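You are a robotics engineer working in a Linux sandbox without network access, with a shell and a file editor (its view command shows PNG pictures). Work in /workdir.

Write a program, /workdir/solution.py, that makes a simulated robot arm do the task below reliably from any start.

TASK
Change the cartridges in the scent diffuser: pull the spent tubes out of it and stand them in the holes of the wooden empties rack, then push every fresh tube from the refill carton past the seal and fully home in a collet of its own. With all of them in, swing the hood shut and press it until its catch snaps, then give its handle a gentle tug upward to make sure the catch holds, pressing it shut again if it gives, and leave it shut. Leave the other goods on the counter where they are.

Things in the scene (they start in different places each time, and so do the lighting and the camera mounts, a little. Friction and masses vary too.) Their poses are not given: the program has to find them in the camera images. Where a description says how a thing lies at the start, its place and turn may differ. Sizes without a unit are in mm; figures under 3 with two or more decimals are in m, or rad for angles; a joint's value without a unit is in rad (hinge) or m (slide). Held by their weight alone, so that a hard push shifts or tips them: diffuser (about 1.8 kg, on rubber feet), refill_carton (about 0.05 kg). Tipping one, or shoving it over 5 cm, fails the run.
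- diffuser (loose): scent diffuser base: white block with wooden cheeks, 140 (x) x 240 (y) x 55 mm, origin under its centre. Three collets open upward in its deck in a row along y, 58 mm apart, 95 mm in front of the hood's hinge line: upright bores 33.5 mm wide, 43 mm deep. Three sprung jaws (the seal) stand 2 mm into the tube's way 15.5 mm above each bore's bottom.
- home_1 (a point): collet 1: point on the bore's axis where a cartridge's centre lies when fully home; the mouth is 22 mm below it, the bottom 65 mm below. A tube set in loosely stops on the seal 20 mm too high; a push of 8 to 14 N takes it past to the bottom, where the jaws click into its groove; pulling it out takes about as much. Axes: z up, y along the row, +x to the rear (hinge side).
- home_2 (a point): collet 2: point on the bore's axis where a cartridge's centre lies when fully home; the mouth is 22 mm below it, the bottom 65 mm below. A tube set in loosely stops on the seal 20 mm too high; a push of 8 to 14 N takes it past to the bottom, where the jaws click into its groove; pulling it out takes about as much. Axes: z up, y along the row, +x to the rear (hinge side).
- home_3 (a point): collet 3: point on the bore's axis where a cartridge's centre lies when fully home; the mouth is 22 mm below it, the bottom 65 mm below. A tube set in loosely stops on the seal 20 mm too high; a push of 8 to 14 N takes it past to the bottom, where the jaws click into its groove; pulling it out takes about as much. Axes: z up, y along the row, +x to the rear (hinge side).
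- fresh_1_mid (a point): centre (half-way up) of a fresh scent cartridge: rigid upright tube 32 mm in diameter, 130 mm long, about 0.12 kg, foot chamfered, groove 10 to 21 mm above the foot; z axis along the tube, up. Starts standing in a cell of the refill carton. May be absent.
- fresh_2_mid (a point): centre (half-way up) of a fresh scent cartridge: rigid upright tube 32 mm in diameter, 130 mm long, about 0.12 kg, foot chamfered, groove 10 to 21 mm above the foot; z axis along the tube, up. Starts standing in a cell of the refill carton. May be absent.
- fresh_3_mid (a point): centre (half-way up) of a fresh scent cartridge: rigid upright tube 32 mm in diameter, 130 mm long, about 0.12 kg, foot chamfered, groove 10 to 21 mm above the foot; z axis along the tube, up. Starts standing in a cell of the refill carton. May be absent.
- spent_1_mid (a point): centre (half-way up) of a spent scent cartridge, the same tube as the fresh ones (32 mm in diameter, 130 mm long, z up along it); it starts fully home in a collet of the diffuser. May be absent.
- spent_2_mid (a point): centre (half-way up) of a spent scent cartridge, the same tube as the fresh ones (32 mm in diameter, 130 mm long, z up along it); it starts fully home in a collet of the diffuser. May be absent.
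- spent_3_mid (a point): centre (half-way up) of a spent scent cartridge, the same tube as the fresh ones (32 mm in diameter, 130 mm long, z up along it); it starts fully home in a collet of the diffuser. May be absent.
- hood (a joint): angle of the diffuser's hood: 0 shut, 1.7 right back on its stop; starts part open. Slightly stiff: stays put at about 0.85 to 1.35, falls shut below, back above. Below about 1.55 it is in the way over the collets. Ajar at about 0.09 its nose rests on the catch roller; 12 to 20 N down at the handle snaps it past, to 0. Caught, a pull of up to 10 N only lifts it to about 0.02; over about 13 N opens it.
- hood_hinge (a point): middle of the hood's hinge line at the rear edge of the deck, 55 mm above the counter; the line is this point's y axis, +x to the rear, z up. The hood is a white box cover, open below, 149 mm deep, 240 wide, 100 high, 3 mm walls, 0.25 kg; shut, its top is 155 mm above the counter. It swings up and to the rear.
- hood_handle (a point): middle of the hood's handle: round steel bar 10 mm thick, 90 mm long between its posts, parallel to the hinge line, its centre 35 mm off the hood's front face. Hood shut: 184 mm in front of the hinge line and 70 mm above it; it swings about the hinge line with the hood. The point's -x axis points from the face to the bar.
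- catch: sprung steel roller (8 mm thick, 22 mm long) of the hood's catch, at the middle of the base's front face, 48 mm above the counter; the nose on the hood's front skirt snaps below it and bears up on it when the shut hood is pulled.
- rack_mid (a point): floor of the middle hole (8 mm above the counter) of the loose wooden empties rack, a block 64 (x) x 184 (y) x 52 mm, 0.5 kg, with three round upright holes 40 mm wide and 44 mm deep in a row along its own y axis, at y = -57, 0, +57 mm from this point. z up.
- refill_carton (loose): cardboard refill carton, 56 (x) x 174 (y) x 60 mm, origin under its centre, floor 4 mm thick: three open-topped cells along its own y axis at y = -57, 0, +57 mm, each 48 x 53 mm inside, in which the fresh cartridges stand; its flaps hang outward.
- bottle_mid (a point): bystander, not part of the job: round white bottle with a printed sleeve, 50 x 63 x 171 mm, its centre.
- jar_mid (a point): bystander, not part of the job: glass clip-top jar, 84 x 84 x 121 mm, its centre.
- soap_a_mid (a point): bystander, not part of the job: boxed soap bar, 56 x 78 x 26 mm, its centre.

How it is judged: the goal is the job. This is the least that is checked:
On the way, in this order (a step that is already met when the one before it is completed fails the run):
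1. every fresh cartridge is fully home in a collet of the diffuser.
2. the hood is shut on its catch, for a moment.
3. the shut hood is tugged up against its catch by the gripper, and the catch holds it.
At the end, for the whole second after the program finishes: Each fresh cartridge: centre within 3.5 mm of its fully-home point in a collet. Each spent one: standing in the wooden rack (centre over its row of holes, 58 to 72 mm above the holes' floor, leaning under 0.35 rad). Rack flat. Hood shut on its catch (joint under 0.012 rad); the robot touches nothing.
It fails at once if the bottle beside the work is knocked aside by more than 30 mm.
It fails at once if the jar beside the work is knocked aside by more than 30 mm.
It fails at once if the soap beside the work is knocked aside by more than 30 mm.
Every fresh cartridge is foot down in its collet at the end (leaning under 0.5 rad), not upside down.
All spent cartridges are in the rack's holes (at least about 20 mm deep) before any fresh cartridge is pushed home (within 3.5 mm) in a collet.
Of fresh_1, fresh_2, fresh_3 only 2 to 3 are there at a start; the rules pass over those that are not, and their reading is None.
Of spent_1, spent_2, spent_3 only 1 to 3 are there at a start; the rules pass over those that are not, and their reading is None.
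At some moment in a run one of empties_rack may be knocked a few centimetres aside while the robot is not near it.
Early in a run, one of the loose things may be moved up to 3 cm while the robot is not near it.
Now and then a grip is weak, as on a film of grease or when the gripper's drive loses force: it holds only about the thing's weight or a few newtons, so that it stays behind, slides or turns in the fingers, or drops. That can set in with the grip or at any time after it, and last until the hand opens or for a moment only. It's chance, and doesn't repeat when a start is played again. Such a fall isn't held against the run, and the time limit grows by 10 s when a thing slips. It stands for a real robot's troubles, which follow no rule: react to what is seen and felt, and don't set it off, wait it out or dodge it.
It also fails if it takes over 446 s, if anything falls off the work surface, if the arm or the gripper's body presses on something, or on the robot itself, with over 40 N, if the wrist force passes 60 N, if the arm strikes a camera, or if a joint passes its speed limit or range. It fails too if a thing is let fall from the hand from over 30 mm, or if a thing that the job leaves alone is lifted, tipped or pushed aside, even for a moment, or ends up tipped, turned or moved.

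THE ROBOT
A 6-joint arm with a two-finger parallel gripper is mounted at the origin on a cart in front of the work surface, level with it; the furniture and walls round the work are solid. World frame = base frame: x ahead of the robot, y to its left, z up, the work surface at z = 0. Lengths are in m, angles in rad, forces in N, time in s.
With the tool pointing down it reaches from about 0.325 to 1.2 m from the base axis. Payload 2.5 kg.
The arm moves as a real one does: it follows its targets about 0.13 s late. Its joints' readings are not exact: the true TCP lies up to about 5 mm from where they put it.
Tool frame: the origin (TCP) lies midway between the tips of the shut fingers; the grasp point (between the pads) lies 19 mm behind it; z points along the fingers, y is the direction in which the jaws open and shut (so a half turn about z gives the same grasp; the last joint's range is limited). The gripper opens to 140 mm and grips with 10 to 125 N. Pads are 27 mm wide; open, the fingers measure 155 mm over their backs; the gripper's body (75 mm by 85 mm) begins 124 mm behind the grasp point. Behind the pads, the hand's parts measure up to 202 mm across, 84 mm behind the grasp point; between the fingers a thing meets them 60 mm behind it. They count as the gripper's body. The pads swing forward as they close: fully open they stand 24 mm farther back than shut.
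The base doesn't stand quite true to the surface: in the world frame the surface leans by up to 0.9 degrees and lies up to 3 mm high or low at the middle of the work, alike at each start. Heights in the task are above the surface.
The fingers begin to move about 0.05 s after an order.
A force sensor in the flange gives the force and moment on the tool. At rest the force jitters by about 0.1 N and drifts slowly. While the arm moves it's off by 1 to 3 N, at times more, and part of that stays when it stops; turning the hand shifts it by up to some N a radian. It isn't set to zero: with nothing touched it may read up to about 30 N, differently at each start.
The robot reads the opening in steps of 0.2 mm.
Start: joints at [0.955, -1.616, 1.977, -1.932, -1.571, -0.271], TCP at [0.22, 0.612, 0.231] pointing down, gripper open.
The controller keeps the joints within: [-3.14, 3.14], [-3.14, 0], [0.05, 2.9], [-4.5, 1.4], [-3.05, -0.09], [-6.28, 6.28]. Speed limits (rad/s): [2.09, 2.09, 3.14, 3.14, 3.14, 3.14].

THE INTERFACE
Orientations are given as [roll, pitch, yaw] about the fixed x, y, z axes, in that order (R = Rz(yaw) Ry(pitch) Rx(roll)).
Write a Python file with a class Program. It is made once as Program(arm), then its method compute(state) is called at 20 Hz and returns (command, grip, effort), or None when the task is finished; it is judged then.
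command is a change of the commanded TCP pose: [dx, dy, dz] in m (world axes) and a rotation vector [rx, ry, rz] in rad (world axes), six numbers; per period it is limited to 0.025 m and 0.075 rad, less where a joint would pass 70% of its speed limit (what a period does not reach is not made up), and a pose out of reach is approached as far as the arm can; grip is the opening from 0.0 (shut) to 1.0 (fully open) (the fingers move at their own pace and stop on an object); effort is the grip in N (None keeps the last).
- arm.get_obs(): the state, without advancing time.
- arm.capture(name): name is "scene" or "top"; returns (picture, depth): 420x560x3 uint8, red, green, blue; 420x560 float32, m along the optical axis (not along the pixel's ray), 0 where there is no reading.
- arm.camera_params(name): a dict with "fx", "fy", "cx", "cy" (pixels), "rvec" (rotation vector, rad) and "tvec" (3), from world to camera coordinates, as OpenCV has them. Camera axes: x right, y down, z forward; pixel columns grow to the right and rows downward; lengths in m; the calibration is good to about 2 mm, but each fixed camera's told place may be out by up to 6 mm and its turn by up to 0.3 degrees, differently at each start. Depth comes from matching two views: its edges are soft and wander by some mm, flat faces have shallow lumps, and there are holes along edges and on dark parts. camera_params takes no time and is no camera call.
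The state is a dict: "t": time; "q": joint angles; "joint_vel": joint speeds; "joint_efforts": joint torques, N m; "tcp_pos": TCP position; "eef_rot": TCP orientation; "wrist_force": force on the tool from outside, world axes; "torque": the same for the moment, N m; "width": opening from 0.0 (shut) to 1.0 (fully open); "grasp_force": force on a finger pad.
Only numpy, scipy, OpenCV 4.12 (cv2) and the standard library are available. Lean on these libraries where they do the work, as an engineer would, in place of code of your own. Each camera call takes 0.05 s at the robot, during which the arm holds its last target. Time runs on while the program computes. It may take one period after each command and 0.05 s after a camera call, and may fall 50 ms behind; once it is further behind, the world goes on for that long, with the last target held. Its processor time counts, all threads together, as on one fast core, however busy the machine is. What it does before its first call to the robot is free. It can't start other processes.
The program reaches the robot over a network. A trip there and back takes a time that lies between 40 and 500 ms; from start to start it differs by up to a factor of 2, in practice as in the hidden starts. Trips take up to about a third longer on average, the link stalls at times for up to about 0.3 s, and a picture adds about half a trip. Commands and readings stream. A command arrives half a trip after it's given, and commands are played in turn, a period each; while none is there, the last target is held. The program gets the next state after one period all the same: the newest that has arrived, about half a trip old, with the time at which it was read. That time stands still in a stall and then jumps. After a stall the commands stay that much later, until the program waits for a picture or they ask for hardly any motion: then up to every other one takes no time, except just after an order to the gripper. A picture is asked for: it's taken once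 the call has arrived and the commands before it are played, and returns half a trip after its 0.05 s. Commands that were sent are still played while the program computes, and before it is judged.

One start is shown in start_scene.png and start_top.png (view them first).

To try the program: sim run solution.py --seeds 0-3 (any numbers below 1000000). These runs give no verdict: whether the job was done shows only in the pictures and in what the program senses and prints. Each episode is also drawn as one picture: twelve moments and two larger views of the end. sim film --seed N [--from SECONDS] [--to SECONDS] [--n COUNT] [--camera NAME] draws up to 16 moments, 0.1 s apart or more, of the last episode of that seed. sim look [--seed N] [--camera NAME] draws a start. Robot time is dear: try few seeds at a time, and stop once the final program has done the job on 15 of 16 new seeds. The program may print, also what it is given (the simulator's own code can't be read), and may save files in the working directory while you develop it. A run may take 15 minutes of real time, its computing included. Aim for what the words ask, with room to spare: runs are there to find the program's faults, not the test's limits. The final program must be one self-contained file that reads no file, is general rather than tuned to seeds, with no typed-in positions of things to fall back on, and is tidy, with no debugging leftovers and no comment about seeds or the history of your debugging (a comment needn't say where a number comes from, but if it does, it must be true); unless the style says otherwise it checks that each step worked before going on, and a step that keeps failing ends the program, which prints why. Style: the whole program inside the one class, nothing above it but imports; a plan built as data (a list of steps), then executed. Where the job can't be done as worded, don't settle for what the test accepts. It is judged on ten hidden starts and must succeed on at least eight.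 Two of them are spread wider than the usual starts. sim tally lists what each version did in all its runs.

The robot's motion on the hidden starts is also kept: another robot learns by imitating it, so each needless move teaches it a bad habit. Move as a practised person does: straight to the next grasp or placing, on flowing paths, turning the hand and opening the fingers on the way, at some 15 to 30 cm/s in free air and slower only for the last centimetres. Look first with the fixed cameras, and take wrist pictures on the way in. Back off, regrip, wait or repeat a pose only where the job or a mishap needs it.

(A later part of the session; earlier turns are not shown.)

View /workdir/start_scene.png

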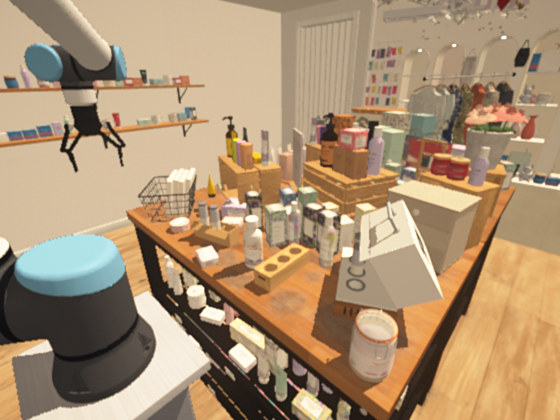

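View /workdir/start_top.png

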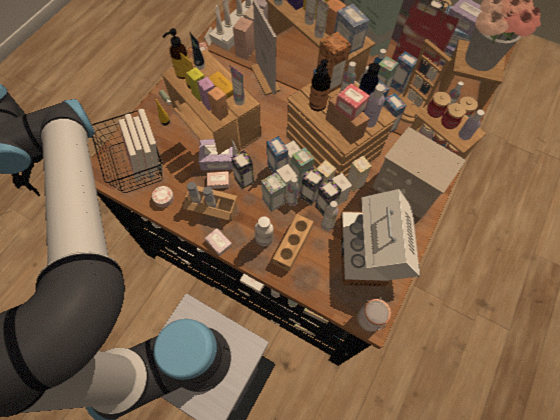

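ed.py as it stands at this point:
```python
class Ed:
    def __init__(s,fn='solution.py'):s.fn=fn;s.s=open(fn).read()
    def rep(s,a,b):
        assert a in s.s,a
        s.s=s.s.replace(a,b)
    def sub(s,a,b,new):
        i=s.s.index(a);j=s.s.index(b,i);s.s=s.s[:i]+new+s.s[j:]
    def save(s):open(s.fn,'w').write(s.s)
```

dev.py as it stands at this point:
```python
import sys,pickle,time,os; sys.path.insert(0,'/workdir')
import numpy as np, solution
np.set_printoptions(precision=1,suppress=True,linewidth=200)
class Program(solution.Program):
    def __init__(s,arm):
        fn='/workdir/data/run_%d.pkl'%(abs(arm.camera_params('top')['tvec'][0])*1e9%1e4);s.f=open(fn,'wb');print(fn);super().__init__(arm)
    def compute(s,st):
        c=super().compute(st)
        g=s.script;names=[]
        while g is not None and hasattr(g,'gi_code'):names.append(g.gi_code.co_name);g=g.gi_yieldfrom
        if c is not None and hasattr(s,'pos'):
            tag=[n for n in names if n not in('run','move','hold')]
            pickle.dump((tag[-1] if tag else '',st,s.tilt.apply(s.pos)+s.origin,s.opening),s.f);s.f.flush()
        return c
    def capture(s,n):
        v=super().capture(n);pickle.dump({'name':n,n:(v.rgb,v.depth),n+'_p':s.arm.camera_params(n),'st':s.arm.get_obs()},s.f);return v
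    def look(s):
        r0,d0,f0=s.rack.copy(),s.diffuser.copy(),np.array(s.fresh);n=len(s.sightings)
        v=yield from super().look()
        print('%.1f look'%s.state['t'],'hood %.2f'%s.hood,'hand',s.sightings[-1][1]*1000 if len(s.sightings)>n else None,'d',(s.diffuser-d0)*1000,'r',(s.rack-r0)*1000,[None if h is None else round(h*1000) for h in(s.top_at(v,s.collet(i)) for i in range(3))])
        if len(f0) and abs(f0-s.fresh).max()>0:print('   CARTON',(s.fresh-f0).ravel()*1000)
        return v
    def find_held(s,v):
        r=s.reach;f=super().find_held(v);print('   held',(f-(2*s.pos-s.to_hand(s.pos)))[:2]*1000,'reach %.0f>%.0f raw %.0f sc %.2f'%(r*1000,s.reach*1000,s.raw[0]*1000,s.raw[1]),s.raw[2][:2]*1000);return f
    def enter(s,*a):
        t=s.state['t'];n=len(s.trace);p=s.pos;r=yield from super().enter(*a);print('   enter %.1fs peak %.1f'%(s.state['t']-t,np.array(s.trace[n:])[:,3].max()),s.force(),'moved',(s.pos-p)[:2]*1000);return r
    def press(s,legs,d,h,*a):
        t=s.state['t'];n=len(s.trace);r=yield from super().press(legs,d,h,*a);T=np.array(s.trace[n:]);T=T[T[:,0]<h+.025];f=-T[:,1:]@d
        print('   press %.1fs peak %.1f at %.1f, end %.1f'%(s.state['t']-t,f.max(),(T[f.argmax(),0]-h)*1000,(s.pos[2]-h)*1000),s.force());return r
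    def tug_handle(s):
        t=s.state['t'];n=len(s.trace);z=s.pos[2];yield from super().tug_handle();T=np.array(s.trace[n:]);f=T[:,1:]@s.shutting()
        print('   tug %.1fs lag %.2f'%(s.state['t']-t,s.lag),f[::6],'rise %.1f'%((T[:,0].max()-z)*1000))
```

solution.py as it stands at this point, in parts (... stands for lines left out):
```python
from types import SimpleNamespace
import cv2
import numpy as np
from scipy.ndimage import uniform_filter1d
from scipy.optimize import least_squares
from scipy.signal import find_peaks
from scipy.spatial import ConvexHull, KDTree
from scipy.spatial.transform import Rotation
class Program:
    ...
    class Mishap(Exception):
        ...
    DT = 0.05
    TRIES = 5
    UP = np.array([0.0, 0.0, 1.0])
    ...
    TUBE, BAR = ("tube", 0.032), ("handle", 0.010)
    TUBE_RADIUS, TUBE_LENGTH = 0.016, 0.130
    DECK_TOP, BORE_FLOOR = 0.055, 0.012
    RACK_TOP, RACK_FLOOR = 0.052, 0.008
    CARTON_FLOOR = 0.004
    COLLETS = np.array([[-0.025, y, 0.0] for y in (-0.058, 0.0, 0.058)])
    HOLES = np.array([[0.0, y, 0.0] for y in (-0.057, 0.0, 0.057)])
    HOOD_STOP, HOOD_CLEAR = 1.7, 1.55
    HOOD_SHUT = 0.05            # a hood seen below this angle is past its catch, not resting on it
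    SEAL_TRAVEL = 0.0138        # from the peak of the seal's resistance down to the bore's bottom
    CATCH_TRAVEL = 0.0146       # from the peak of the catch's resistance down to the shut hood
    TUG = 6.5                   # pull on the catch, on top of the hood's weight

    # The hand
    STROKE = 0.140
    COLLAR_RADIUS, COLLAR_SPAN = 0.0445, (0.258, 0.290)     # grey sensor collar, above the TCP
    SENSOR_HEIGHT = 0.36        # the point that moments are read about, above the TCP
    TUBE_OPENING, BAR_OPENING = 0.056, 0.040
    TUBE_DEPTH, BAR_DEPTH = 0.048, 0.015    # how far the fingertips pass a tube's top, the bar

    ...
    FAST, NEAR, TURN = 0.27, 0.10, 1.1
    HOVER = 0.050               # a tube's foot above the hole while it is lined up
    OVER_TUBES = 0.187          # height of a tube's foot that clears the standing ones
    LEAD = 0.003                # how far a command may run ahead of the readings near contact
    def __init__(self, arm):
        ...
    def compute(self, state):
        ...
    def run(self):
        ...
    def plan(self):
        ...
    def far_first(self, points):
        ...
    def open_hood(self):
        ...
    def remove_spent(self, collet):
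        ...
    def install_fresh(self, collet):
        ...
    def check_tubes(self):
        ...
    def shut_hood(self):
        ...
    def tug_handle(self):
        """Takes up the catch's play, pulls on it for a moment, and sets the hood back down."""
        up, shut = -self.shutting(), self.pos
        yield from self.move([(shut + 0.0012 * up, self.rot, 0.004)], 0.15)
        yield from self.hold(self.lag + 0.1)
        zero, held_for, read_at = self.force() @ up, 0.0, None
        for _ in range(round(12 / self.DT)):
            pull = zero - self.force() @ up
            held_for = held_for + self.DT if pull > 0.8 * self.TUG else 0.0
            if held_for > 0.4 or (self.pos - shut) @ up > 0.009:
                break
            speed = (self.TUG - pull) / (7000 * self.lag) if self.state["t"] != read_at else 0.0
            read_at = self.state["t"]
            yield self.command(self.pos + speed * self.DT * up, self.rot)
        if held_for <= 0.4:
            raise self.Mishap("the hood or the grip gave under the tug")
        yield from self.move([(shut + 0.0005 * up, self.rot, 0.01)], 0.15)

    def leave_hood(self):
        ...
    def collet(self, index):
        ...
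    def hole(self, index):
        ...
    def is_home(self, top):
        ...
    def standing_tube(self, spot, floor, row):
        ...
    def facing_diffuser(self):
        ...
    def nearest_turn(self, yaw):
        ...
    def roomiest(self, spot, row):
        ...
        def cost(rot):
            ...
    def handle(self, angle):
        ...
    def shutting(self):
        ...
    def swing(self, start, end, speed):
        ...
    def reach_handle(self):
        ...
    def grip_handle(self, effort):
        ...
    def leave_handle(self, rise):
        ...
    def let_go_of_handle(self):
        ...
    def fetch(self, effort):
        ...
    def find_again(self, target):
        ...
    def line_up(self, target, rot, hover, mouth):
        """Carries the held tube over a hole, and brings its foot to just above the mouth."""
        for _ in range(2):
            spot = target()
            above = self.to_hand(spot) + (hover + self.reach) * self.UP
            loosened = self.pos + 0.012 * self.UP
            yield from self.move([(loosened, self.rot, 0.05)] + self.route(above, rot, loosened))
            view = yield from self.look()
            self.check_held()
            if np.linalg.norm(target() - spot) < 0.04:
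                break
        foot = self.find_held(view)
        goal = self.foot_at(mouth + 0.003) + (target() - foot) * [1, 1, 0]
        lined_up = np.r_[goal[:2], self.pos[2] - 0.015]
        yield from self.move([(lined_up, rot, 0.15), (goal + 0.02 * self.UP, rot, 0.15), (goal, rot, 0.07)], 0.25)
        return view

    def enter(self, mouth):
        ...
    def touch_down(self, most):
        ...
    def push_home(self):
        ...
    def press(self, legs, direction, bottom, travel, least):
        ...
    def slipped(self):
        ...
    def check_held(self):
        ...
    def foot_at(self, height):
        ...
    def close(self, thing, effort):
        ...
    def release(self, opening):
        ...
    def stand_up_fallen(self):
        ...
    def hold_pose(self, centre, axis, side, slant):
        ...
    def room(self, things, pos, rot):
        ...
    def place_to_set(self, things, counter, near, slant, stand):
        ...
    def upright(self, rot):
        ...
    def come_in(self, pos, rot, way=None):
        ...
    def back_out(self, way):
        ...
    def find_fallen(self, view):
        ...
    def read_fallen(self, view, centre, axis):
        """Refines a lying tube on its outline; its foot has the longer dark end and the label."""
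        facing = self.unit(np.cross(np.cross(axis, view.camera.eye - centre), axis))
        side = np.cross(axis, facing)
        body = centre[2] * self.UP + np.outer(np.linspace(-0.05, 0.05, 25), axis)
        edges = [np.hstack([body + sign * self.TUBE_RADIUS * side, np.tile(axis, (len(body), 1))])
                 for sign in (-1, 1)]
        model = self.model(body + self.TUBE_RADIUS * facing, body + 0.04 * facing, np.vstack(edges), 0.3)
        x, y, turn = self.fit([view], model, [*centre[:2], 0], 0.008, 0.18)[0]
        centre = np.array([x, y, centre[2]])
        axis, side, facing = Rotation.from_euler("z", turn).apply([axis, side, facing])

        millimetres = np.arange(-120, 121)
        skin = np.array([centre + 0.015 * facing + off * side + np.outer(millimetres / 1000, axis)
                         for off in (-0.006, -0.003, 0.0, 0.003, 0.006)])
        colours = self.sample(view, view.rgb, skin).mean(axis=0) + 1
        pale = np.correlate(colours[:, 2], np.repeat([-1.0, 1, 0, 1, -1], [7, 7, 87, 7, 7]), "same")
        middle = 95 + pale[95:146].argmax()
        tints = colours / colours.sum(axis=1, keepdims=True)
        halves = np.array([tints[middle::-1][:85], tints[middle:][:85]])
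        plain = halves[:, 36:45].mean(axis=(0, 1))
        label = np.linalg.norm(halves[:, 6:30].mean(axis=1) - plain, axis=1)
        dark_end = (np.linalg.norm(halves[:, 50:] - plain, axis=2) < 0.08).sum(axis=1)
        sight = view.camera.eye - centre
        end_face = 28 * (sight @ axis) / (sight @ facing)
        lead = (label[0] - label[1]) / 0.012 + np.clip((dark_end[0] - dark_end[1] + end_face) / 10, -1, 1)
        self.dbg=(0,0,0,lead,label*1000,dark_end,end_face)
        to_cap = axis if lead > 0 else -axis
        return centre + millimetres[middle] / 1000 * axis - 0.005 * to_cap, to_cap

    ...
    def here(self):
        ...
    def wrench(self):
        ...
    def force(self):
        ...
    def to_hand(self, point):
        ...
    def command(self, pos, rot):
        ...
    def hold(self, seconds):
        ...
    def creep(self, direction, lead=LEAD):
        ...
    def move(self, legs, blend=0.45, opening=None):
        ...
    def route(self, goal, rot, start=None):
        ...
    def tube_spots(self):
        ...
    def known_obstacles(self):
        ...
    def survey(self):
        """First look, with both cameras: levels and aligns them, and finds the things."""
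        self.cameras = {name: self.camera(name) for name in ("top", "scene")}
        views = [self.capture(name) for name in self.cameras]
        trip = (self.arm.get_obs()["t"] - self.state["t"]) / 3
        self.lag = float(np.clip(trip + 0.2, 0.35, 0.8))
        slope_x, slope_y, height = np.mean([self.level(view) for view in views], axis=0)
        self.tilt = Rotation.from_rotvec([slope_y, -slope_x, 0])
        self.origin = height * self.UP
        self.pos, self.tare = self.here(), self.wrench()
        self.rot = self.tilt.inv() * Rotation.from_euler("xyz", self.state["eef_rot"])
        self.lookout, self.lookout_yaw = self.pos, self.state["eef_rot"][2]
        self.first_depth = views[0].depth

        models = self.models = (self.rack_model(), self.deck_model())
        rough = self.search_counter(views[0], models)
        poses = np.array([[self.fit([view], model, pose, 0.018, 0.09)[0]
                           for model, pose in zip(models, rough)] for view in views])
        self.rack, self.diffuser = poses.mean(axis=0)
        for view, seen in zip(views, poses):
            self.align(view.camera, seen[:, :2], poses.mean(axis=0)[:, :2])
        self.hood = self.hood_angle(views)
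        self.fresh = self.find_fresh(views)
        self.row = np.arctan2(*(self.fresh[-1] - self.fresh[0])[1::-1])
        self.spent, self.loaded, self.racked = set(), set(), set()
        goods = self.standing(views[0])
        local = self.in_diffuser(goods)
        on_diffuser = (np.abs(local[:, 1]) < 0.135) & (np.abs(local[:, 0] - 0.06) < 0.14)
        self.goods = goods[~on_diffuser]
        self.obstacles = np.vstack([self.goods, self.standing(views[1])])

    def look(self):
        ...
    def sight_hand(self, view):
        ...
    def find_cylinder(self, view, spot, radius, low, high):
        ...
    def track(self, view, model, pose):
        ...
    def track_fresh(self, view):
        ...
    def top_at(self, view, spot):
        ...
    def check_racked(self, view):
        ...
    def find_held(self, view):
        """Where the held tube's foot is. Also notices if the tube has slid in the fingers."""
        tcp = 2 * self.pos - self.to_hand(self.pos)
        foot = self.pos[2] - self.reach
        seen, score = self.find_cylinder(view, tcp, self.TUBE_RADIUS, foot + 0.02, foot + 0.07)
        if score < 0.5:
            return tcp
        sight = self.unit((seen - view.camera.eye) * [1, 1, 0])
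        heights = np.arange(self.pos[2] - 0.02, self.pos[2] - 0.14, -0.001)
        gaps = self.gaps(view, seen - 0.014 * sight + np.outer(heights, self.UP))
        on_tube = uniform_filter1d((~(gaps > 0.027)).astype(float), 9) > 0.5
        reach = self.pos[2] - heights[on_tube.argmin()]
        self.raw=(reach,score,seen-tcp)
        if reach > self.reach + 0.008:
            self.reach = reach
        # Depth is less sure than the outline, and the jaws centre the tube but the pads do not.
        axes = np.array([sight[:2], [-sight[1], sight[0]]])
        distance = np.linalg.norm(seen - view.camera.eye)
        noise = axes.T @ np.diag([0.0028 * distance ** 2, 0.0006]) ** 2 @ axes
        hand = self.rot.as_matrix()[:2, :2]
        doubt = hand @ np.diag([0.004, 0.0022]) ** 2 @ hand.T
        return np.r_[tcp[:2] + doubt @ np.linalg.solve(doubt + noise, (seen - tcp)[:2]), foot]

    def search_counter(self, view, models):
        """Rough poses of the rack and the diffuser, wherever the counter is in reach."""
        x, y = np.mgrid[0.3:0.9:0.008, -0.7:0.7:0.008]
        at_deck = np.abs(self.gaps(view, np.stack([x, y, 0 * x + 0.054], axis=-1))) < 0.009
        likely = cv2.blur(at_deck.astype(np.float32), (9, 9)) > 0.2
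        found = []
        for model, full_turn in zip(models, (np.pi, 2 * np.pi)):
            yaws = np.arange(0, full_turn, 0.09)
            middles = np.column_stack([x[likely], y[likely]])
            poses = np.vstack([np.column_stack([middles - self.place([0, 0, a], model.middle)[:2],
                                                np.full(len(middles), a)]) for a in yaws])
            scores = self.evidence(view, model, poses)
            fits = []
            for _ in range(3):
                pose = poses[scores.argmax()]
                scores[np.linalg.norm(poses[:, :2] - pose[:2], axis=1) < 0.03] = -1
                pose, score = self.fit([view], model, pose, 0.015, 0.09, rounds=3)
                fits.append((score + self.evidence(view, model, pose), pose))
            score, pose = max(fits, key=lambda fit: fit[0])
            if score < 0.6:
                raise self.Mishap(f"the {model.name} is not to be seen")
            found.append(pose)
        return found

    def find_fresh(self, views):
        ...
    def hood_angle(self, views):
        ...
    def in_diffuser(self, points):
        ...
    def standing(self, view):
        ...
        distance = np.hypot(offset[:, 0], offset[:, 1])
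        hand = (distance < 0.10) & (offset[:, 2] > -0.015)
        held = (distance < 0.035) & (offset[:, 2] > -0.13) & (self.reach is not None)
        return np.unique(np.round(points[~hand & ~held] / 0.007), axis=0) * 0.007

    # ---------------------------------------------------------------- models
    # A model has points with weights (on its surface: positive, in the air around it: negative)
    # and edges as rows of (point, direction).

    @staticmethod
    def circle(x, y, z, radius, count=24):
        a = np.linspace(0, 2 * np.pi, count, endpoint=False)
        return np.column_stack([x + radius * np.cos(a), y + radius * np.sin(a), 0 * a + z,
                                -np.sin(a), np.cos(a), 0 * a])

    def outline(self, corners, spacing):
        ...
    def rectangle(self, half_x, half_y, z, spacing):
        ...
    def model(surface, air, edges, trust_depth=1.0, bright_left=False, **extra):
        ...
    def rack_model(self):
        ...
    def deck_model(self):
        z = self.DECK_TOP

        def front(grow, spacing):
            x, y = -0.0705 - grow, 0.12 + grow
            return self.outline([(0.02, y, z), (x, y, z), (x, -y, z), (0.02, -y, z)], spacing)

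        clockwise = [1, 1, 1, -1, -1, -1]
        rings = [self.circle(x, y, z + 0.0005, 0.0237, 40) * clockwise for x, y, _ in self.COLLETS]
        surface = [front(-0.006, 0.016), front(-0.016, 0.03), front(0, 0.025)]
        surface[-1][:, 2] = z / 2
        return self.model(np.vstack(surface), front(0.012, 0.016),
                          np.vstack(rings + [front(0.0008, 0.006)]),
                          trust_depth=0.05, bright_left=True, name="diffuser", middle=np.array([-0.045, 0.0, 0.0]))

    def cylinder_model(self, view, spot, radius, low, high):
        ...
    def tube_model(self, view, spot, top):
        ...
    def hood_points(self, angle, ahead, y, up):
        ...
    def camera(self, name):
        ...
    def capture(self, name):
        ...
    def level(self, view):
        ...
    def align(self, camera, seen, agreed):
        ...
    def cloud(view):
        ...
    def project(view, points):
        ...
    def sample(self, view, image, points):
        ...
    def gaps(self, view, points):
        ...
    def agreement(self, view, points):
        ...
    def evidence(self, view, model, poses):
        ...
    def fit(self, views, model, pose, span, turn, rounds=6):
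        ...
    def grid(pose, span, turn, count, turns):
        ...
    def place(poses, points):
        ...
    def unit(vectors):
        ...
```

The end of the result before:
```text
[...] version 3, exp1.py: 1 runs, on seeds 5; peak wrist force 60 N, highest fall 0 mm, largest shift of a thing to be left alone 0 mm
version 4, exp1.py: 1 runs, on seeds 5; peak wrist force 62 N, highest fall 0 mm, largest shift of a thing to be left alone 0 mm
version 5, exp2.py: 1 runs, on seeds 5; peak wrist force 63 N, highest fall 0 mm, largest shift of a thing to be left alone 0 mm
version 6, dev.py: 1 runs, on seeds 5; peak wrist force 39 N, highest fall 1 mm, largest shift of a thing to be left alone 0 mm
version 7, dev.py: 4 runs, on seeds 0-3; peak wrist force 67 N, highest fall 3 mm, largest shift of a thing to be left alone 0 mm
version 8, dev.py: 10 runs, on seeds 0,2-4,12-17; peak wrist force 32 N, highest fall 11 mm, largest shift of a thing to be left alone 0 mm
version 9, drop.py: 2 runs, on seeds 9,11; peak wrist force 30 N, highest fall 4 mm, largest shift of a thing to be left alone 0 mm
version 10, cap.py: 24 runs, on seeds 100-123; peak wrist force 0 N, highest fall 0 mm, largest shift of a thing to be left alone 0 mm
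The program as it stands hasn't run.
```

```bash
cd /workdir && cat > e9.py <<'E'
from ed import Ed
e=Ed()
e.rep("        self.raw=(reach,score,seen-tcp)\n","")
e.rep("        self.dbg=(0,0,0,lead,label*1000,dark_end,end_face)\n","")
e.rep("if score < 0.6:\n                raise","if score < 0.75:\n                raise")
e.rep("""        yield from self.move([(lined_up, rot, 0.15), (goal + 0.02 * self.UP, rot, 0.15), (goal, rot, 0.07)], 0.25)
""","""        legs = [(lined_up, rot, 0.15), (goal + 0.02 * self.UP, rot, 0.15), (goal, rot, 0.07)]
        yield from self.move(legs, 0.25)
""")
e.rep("""                          np.vstack(rings + [front(0.0008, 0.006)]),
                          trust_depth=0.05, bright_left=True, name="diffuser", middle=np.array([-0.045, 0.0, 0.0]))
""","""                          np.vstack(rings + [front(0.0008, 0.006)]), trust_depth=0.05,
                          bright_left=True, name="diffuser", middle=np.array([-0.045, 0.0, 0.0]))
""")
e.rep("""    TUG = 6.5                   # pull on the catch, on top of the hood's weight
""","""    TUG = 6.5                   # pull on the catch, on top of the hood's weight
    STIFFNESS = 7000.0          # sets how fast the pull is built up, N/m
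""")
e.rep("(7000 * self.lag)","(self.STIFFNESS * self.lag)")
e.rep("""        models = self.models = (self.rack_model(), self.deck_model())
        rough = self.search_counter(views[0], models)
""","""        self.models = (self.rack_model(), self.deck_model())
        rough = self.search_counter(views[0])
""")
e.rep("for model, pose in zip(models, rough)]","for model, pose in zip(self.models, rough)]")
e.rep("def search_counter(self, view, models):","def search_counter(self, view):")
e.rep("in zip(models, (np.pi, 2 * np.pi))","in zip(self.models, (np.pi, 2 * np.pi))")
e.rep("""    # and edges as rows of (point, direction).
""","""    # and edges as rows of (point, direction). With `bright_left`, an edge counts only where it is
    # brighter on its left.
""")
e.save()
d=Ed('dev.py')
d.rep("""'reach %.0f>%.0f raw %.0f sc %.2f'%(r*1000,s.reach*1000,s.raw[0]*1000,s.raw[1]),s.raw[2][:2]*1000)""","""'reach %.0f>%.0f'%(r*1000,s.reach*1000))""")
d.save()
E
python3 e9.py; grep -n "dbg\|raw\b" solution.py; awk 'length>110{print FILENAME": "FNR": "length}' solution.py; python3 -m pyflakes solution.py 2>&1 | head; sim run dev.py --seeds 20-23 2>&1 | tail -150
```

```text
solution.py: 486: 111
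seed 20: ran (93.29 s, 2.54 s of it while the program computed)
  peaks (forces smoothed over 0.04 s; joint_speed as a share of its limit): {'wrist_N': 21.62, 'joint_speed': 0.46}
  printed:
    /workdir/data/run_7018.pkl
    7.3 look hood 1.12 hand [2.7 4.3] d [0. 0. 0.] r [ -0.9 -22.7  12.6] [142, 142, 141]
    11.9 look hood 1.71 hand [2.8 4.4] d [0. 0. 0.] r [0. 0. 0.] [142, 143, 141]
    18.6 look hood 1.71 hand [3.  7.6] d [0. 0. 0.] r [0. 0. 0.] [None, 141, 141]
       held [-1.1  1.5] reach 82>82
       enter 2.3s peak 1.0 [-0.3  0.6 -0.2] moved [0. 0.]
    30.5 look hood 1.71 hand [2.6 7.5] d [0. 0. 0.] r [0. 0. 0.] [None, None, 141]
       held [-0.5  0.9] reach 82>82
       enter 2.5s peak 0.9 [ 0.3 -0.   0.2] moved [0. 0.]
    42.6 look hood 1.71 hand [1.9 6.6] d [0. 0. 0.] r [0. 0. 0.] [None, None, None]
       held [-0.7  1.4] reach 82>99
       enter 2.2s peak 1.2 [-0.2 -0.1  0.4] moved [0. 0.]
    59.9 look hood 1.71 hand [3.  4.2] d [0. 0. 0.] r [0. 0. 0.] [None, None, 135]
       held [ 2.3 -2.7] reach 82>82
       enter 2.4s peak 1.8 [ 0.9 -1.8  2.2] moved [0. 0.]
       press 2.4s peak 5.8 at 14.2, end 0.4 [ 2.  -3.1  2.1]
    71.3 look hood 1.71 hand [3.  4.1] d [0. 0. 0.] r [0. 0. 0.] [None, 141, None]
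       held [ 2. -0.] reach 82>82
       enter 2.3s peak 1.1 [ 0.2 -0.1  0.9] moved [0. 0.]
       press 2.3s peak 7.3 at 14.6, end 0.8 [0.3 0.1 2. ]
    79.5 look hood 1.71 hand [3.3 3.3] d [0. 0. 0.] r [0. 0. 0.] [None, 143, 141]
       press 2.5s peak 15.4 at 12.2, end -2.4 [-2.9 -1.8 -4.7]
       tug 4.4s lag 0.54 [ 4.1 -0.2  0.4  1.2  0.9  1.1  1.2  1.1  1.3  1.6  3.1  5.5  7.5  8.4  8.5] rise 5.8
    91.7 look hood -0.00 hand [2.  5.6] d [0. 0. 0.] r [0. 0. 0.] [155, 156, 156]
    done: cartridges changed, hood shut, catch tested
seed 21: ran (86.34 s, 2.85 s of it while the program computed)
  peaks (forces smoothed over 0.04 s; joint_speed as a share of its limit): {'wrist_N': 24.5, 'joint_speed': 0.33}
  printed:
    /workdir/data/run_7415.pkl
    6.9 look hood 1.33 hand [1.7 0.7] d [0. 0. 0.] r [0. 0. 0.] [142, None, 142]
    10.6 look hood 1.70 hand [1.  1.2] d [0. 0. 0.] r [0. 0. 0.] [143, None, 142]
    14.6 s, remove_spent: the tube slipped out of the fingers
    15.8 look hood 1.69 hand [1.4 1.2] d [0. 0. 0.] r [0. 0. 0.] [143, None, 141]
    22.0 look hood 1.70 hand [-0.6  4. ] d [0. 0. 0.] r [0. 0. 0.] [None, None, 141]
       held [ 1.4 -1.1] reach 82>82
       enter 2.0s peak 0.7 [-0.2  0.5  0.5] moved [0. 0.]
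    33.3 look hood 1.71 hand [-0.1  4.1] d [0. 0. 0.] r [0. 0. 0.] [None, None, None]
       held [ 1.  -1.8] reach 82>82
       enter 2.0s peak 1.3 [-0.2  0.4  1.5] moved [0. 0.]
    43.4 look hood 1.70 hand [ 1.5 -0.9] d [0. 0. 0.] r [-17.9 -21.6 -28.6] [None, None, 153]
       held [1.5 1.2] reach 82>82
       enter 2.0s peak 0.4 [-0.4 -0.5  0.1] moved [0. 0.]
       press 2.1s peak 7.0 at 15.1, end 1.3 [0.1 0.1 0.7]
    54.6 look hood 1.70 hand [0.6 0.8] d [0. 0. 0.] r [0. 0. 0.] [None, 143, 142]
       held [0.8 2.5] reach 82>82
       enter 2.0s peak 0.3 [ 0.3 -0.1 -0.2] moved [0. 0.]
       press 2.1s peak 6.7 at 15.8, end 2.0 [-0.5  0.6  2.3]
    65.8 look hood 1.71 hand [0.4 1. ] d [0. 0. 0.] r [0. 0. 0.] [None, 143, 143]
       held [-0.4  0.9] reach 82>82
       enter 2.0s peak 0.4 [ 0.3 -0.7 -0.1] moved [0. 0.]
       press 2.1s peak 7.5 at 15.8, end 2.0 [-1.3  0.8  1.2]
    73.3 look hood 1.70 hand [1.7 1.3] d [0. 0. 0.] r [0. 0. 0.] [143, 143, 142]
       press 2.4s peak 17.6 at 11.3, end -3.3 [-1.7 -0.2 -5.1]
       tug 3.8s lag 0.47 [ 5.1 -0.8  0.2  0.3  0.3  0.4  0.3  0.5  0.9  3.2  6.   7.5  7.4] rise 4.8
    84.8 look hood 0.01 hand [0.  1.5] d [0. 0. 0.] r [0. 0. 0.] [156, 155, 155]
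    done: cartridges changed, hood shut, catch tested
seed 22: ran (71.82 s, 2.51 s of it while the program computed)
  peaks (forces smoothed over 0.04 s; joint_speed as a share of its limit): {'wrist_N': 18.61, 'joint_speed': 0.32}
  printed:
    /workdir/data/run_9088.pkl
    7.2 look hood 1.23 hand [1.8 2.5] d [0. 0. 0.] r [ 16.9 -10.9 -14.9] [141, None, None]
    11.5 look hood 1.71 hand [1.2 2.8] d [0. 0. 0.] r [0. 0. 0.] [142, None, None]
    18.7 look hood 1.71 hand [-1.9 -0. ] d [0. 0. 0.] r [0. 0. 0.] [None, None, None]
       held [-5.1  1.5] reach 82>82
       enter 1.9s peak 1.1 [-0.3  0.4  0.8] moved [0. 0.]
    28.8 look hood 1.69 hand [1.5 1.8] d [0. 0. 0.] r [0. 0. 0.] [None, None, 131]
       held [1.4 1.3] reach 82>82
       enter 1.9s peak 0.8 [ 0.2 -0.2  0.7] moved [0. 0.]
       press 3.0s peak 6.2 at 8.5, end -5.3 [0.1 0.2 1.8]
    40.4 look hood 1.71 hand [1.4 3. ] d [0. 0. 0.] r [0. 0. 0.] [None, 161, 141]
       held [-0.7  0.8] reach 82>82
       enter 1.8s peak 0.3 [ 0.2 -0.4 -0.2] moved [0. 0.]
       press 2.2s peak 6.3 at 14.5, end 0.7 [-0.5  0.5 -0. ]
    51.8 look hood 1.71 hand [1.5 2.8] d [0. 0. 0.] r [0. 0. 0.] [None, 142, 141]
       held [0.1 0.3] reach 82>82
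       enter 1.9s peak 0.1 [ 0.3 -0.4 -0.6] moved [0. 0.]
       press 2.0s peak 6.2 at 17.1, end 3.3 [ 0.1  0.2 -2. ]
    59.1 look hood 1.71 hand [1.5 3.1] d [0. 0. 0.] r [0. 0. 0.] [141, 142, 140]
       press 2.0s peak 16.8 at 13.7, end -0.9 [  4.4  -4.  -10.1]
       tug 3.9s lag 0.46 [ 7.  -0.4  0.3  0.5  0.6  0.6  0.9  0.8  1.3  4.1  6.5  7.8  8.1] rise 4.2
    70.3 look hood -0.00 hand [1.9 1.8] d [0. 0. 0.] r [0. 0. 0.] [155, 153, 155]
    done: cartridges changed, hood shut, catch tested
seed 23: ran (103.34 s, 2.85 s of it while the program computed)
  peaks (forces smoothed over 0.04 s; joint_speed as a share of its limit): {'wrist_N': 23.7, 'joint_speed': 0.32}
  printed:
    /workdir/data/run_3207.pkl
    7.4 look hood 1.25 hand [2.3 4. ] d [0. 0. 0.] r [0. 0. 0.] [142, 140, 142]
    11.3 look hood 1.70 hand [3.  4.5] d [0. 0. 0.] r [0. 0. 0.] [142, 139, 141]
    17.0 look hood 1.70 hand [-0.2  5.6] d [0. 0. 0.] r [0. 0. 0.] [None, 139, 141]
       held [ 0.3 -1.4] reach 82>82
       enter 2.1s peak 0.5 [-0.   0.3  0.2] moved [0. 0.]
    26.8 look hood 1.71 hand [-0.1  5. ] d [0. 0. 0.] r [0. 0. 0.] [None, None, 141]
       held [-0.8  0. ] reach 82>82
       enter 2.2s peak 1.0 [0.  0.2 0.3] moved [0. 0.]
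    35.7 s, remove_spent: the tube slipped out of the fingers
    36.9 look hood 1.71 hand [1.3 3.9] d [0. 0. 0.] r [-23.5  -0.2  -9.5] [None, None, 141]
    42.3 look hood 1.71 hand [0.4 4.7] d [0. 0. 0.] r [0. 0. 0.] [None, None, None]
       held [ 2.3 -3.1] reach 82>82
       enter 2.1s peak 0.9 [-0.1 -0.1  0. ] moved [0. 0.]
    54.2 look hood 1.70 hand [1.5 3.4] d [0. 0. 0.] r [0. 0. 0.] [None, None, 130]
       held [ 0.7 -1. ] reach 82>82
       enter 2.1s peak 1.4 [-0.9 -0.4  0.7] moved [0. 0.]
       press 2.0s peak 7.4 at 17.5, end 3.7 [-1.4 -0.3  0.3]
    67.6 look hood 1.70 hand [1.7 3.9] d [0. 0. 0.] r [0. 0. 0.] [None, 164, 139]
       held [-0.7 -1.2] reach 82>82
       enter 2.1s peak 0.5 [ 0.  -0.6  0.2] moved [0. 0.]
       press 2.1s peak 6.6 at 15.6, end 1.8 [-0.3 -0.3  1.6]
    81.9 look hood 1.70 hand [2.  3.6] d [0. 0. 0.] r [0. 0. 0.] [None, 141, 140]
       held [-0.6 -0.7] reach 82>82
       enter 2.5s peak 7.1 [-0.7  1.6  0.3] moved [0. 0.]
       press 2.1s peak 8.4 at 15.5, end 1.7 [-1.1  2.4  2. ]
    90.0 look hood 1.70 hand [3.1 4.4] d [0. 0. 0.] r [0. 0. 0.] [142, 140, 140]
       press 2.3s peak 18.2 at 12.1, end -2.5 [-3.  -4.4 -3.5]
       tug 4.2s lag 0.51 [ 2.8 -0.9 -0.3  0.   0.4  0.4  0.5  0.4  0.6  1.4  3.8  6.   7.6  7.7] rise 5.7
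    101.8 look hood -0.00 hand [1.2 3.8] d [0. 0. 0.] r [0. 0. 0.] [155, 155, 155]
    done: cartridges changed, hood shut, catch tested
seed 20 drawn, picture: /workdir/pics/film_61_20.png
seed 21 drawn, picture: /workdir/pics/film_61_21.png
seed 22 drawn, picture: /workdir/pics/film_61_22.png
seed 23 drawn, picture: /workdir/pics/film_61_23.png
4 run
```

View /workdir/pics/film_61_20.png

View /workdir/pics/film_61_23.png

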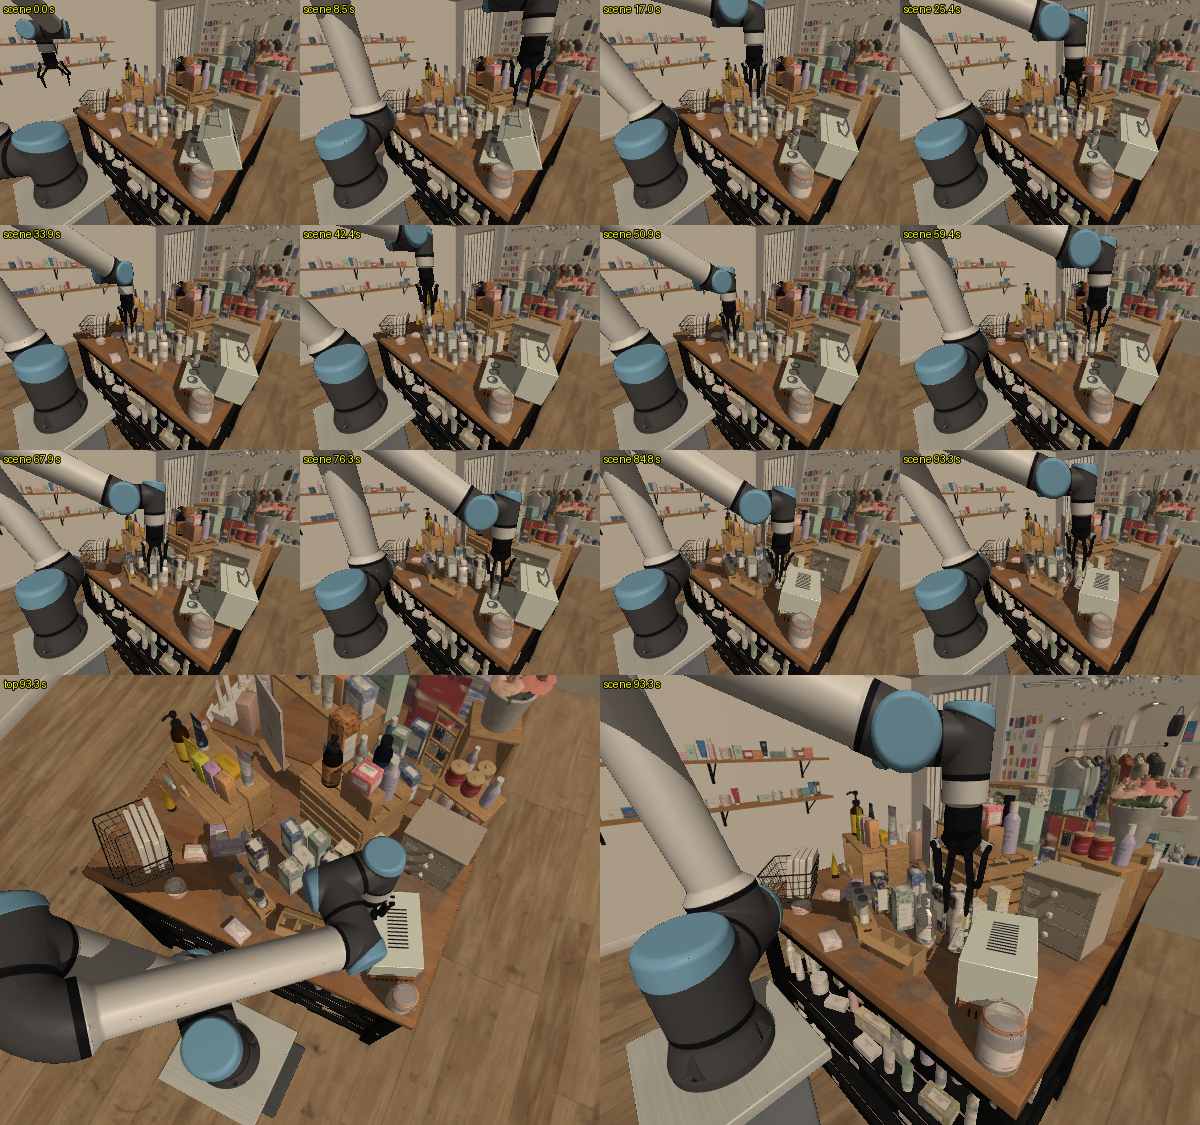

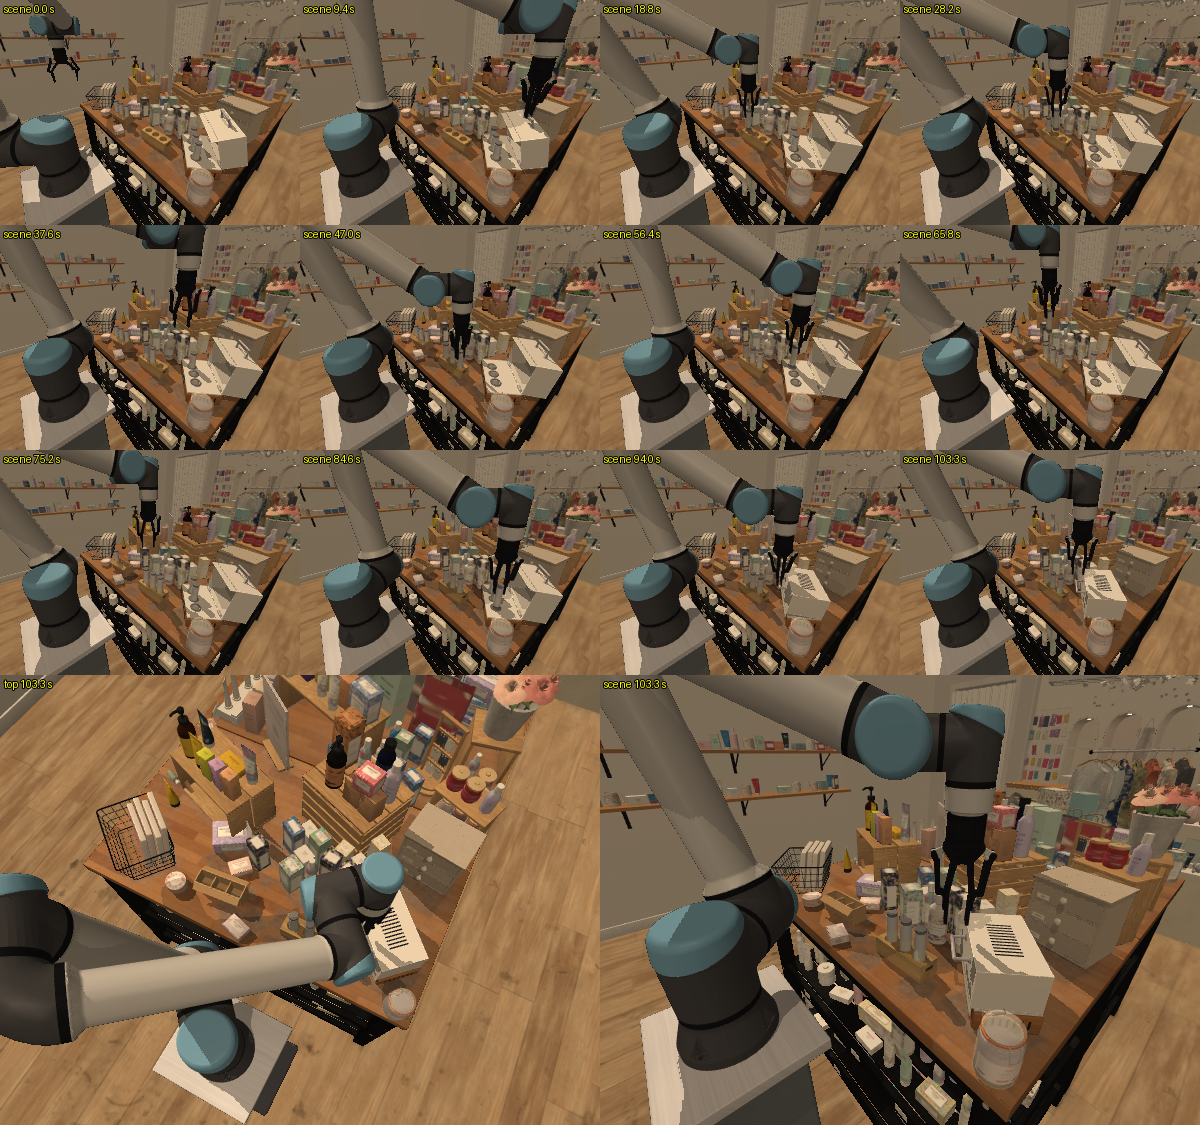

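```bash
cd /workdir && sim run drop.py --seeds 21-22 2>&1 | tail -90
```

```text
seed 21: ran (98.96 s, 2.71 s of it while the program computed)
  peaks (forces smoothed over 0.04 s; joint_speed as a share of its limit): {'wrist_N': 29.92, 'joint_speed': 0.43}
  printed:
    /workdir/data/run_7415.pkl
    6.7 look hood 1.31 hand [1.5 0.5] d [0. 0. 0.] r [0. 0. 0.] [143, None, 142]
    10.3 look hood 1.71 hand [1.2 1.2] d [0. 0. 0.] r [0. 0. 0.] [142, None, 142]
    17.0 look hood 1.70 hand [0.5 2.5] d [0. 0. 0.] r [0. 0. 0.] [None, None, 142]
       held [ 3.2 -3.4] reach 82>82
       enter 2.1s peak 0.8 [ 0.9 -0.1  0.4] moved [0. 0.]
    28.2 look hood 1.69 hand [-0.7  3.7] d [0. 0. 0.] r [0. 0. 0.] [None, None, None]
       held [ 0.7 -1.8] reach 82>82
       enter 2.1s peak 0.6 [-0.8  0.4  0.1] moved [0. 0.]
    RIG [526.7  80.3   0. ] cap toward 256 deg 0.020322821480799138
    43.3 s, install_fresh: rigged drop
    44.5 look hood 1.70 hand [-1.9  3.1] d [0. 0. 0.] r [-16.  -23.5 -42.5] [None, None, None]
    FALLEN [527.1  86.8  71.6] 33 deg 0.9912064376502632 
    49.7 look hood 1.69 hand [1.5 2.9] d [0. 0. 0.] r [0. 0. 0.] [None, None, None]
    56.6 look hood 1.70 hand [1.1 0.6] d [0. 0. 0.] r [0. 0. 0.] [None, None, 155]
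       held [ 3.1 -0. ] reach 82>82
       enter 2.4s peak 7.6 [-1.1  0.5  1.2] moved [0. 0.]
       press 1.8s peak 7.7 at 22.2, end 8.4 [-0.9  0.3  0.8]
    67.2 look hood 1.70 hand [0.6 0.5] d [0. 0. 0.] r [0. 0. 0.] [None, 127, 141]
       held [0.1 1.7] reach 82>82
       enter 2.0s peak 2.0 [-0.7  0.1  0.5] moved [0. 0.]
       press 2.2s peak 8.2 at 15.4, end 1.6 [-3.2  1.6  2.5]
    78.4 look hood 1.70 hand [0.6 0.8] d [0. 0. 0.] r [0. 0. 0.] [145, 144, 142]
       held [ 0.  -1.1] reach 82>82
       enter 2.0s peak 0.7 [-0.7  0.1  0.4] moved [0. 0.]
       press 2.0s peak 7.3 at 16.1, end 2.3 [-2.2  1.7  2. ]
    85.9 look hood 1.69 hand [1.7 1.3] d [0. 0. 0.] r [0. 0. 0.] [142, 142, 141]
       press 2.5s peak 16.4 at 11.7, end -2.9 [ 1.2  1.9 -6.5]
       tug 3.8s lag 0.47 [ 6.1 -0.6  0.6  0.6  0.7  0.6  0.4  0.7  1.3  4.6  7.1  7.7  7.9] rise 4.3
    97.5 look hood 0.01 hand [0.2 1.3] d [0. 0. 0.] r [0. 0. 0.] [155, 155, 156]
    done: cartridges changed, hood shut, catch tested
seed 22: ran (134.27 s, 3.39 s of it while the program computed)
  peaks (forces smoothed over 0.04 s; joint_speed as a share of its limit): {'wrist_N': 23.32, 'joint_speed': 0.42}
  printed:
    /workdir/data/run_9088.pkl
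    7.1 look hood 1.21 hand [1.8 2.3] d [0. 0. 0.] r [ 17.  -11.1 -14.7] [141, None, None]
    11.4 look hood 1.71 hand [1. 3.] d [0. 0. 0.] r [0. 0. 0.] [142, None, None]
    18.5 look hood 1.71 hand [-1.3  1. ] d [0. 0. 0.] r [0. 0. 0.] [None, None, None]
       held [-2.9  2.2] reach 82>82
       enter 2.0s peak 1.3 [-0.4  0.5  0.3] moved [0. 0.]
    RIG [ 367.4 -153.9    0. ] cap toward 91 deg 0.047098917654100014
    33.5 s, install_fresh: rigged drop
    34.6 look hood 1.71 hand [1.7 1.7] d [0. 0. 0.] r [0. 0. 0.] [None, None, None]
    FALLEN [368.1 -71.7  16. ] 91 deg 0.0 
    56.7 look hood 1.71 hand [ 1.1 -1.3] d [0. 0. 0.] r [0. 0. 0.] [None, None, None]
    62.0 look hood 1.71 hand [ 1.5 -0.2] d [0. 0. 0.] r [0. 0. 0.] [None, None, 160]
       held [-4.2 -8.8] reach 82>82
       enter 1.9s peak 6.1 [-0.3  2.3  7.8] moved [0. 0.]
       press 2.3s peak 6.9 at 14.1, end 0.3 [1.6 1.8 2.1]
    72.9 look hood 1.71 hand [0.8 1.1] d [0. 0. 0.] r [0. 0. 0.] [None, 174, 140]
       held [-0.5 -0.3] reach 82>82
       enter 1.8s peak 3.2 [-0.9  0.9  0.9] moved [0. 0.]
       press 2.1s peak 7.6 at 14.9, end 1.1 [-1.7  2.5  2.4]
    81.5 s, install_fresh: the tube slipped out of the fingers
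    83.1 look hood 1.71 hand [0.3 0.4] d [0. 0. 0.] r [0. 0. 0.] [None, 142, 139]
    FALLEN [471.2 152.6  16. ] -113 deg 0.0 
    107.6 look hood 1.71 hand [ 1.4 -0.6] d [0. 0. 0.] r [0. 0. 0.] [None, 141, 141]
    113.9 look hood 1.69 hand [0.8 1.8] d [0. 0. 0.] r [0. 0. 0.] [None, 143, 141]
       held [-0.2  0.1] reach 82>82
       enter 1.8s peak 0.4 [ 0.4  0.3 -0.1] moved [0. 0.]
       press 2.2s peak 6.4 at 15.0, end 1.2 [-0.4 -0.3  0.2]
    121.2 look hood 1.71 hand [0.8 2. ] d [0. 0. 0.] r [0. 0. 0.] [142, 142, 141]
       press 2.3s peak 16.0 at 13.0, end -1.6 [ 3.9 -0.9 -8.5]
       tug 3.8s lag 0.46 [ 6.4 -0.5  0.6  1.2  0.9  1.   1.1  1.2  2.1  4.6  7.4  8.5  8.5] rise 4.2
    132.8 look hood -0.00 hand [1.3 0.7] d [0. 0. 0.] r [0. 0. 0.] [155, 154, 156]
    done: cartridges changed, hood shut, catch tested
seed 21 drawn, picture: /workdir/pics/film_63_21.png
seed 22 drawn, picture: /workdir/pics/film_63_22.png
2 run
```

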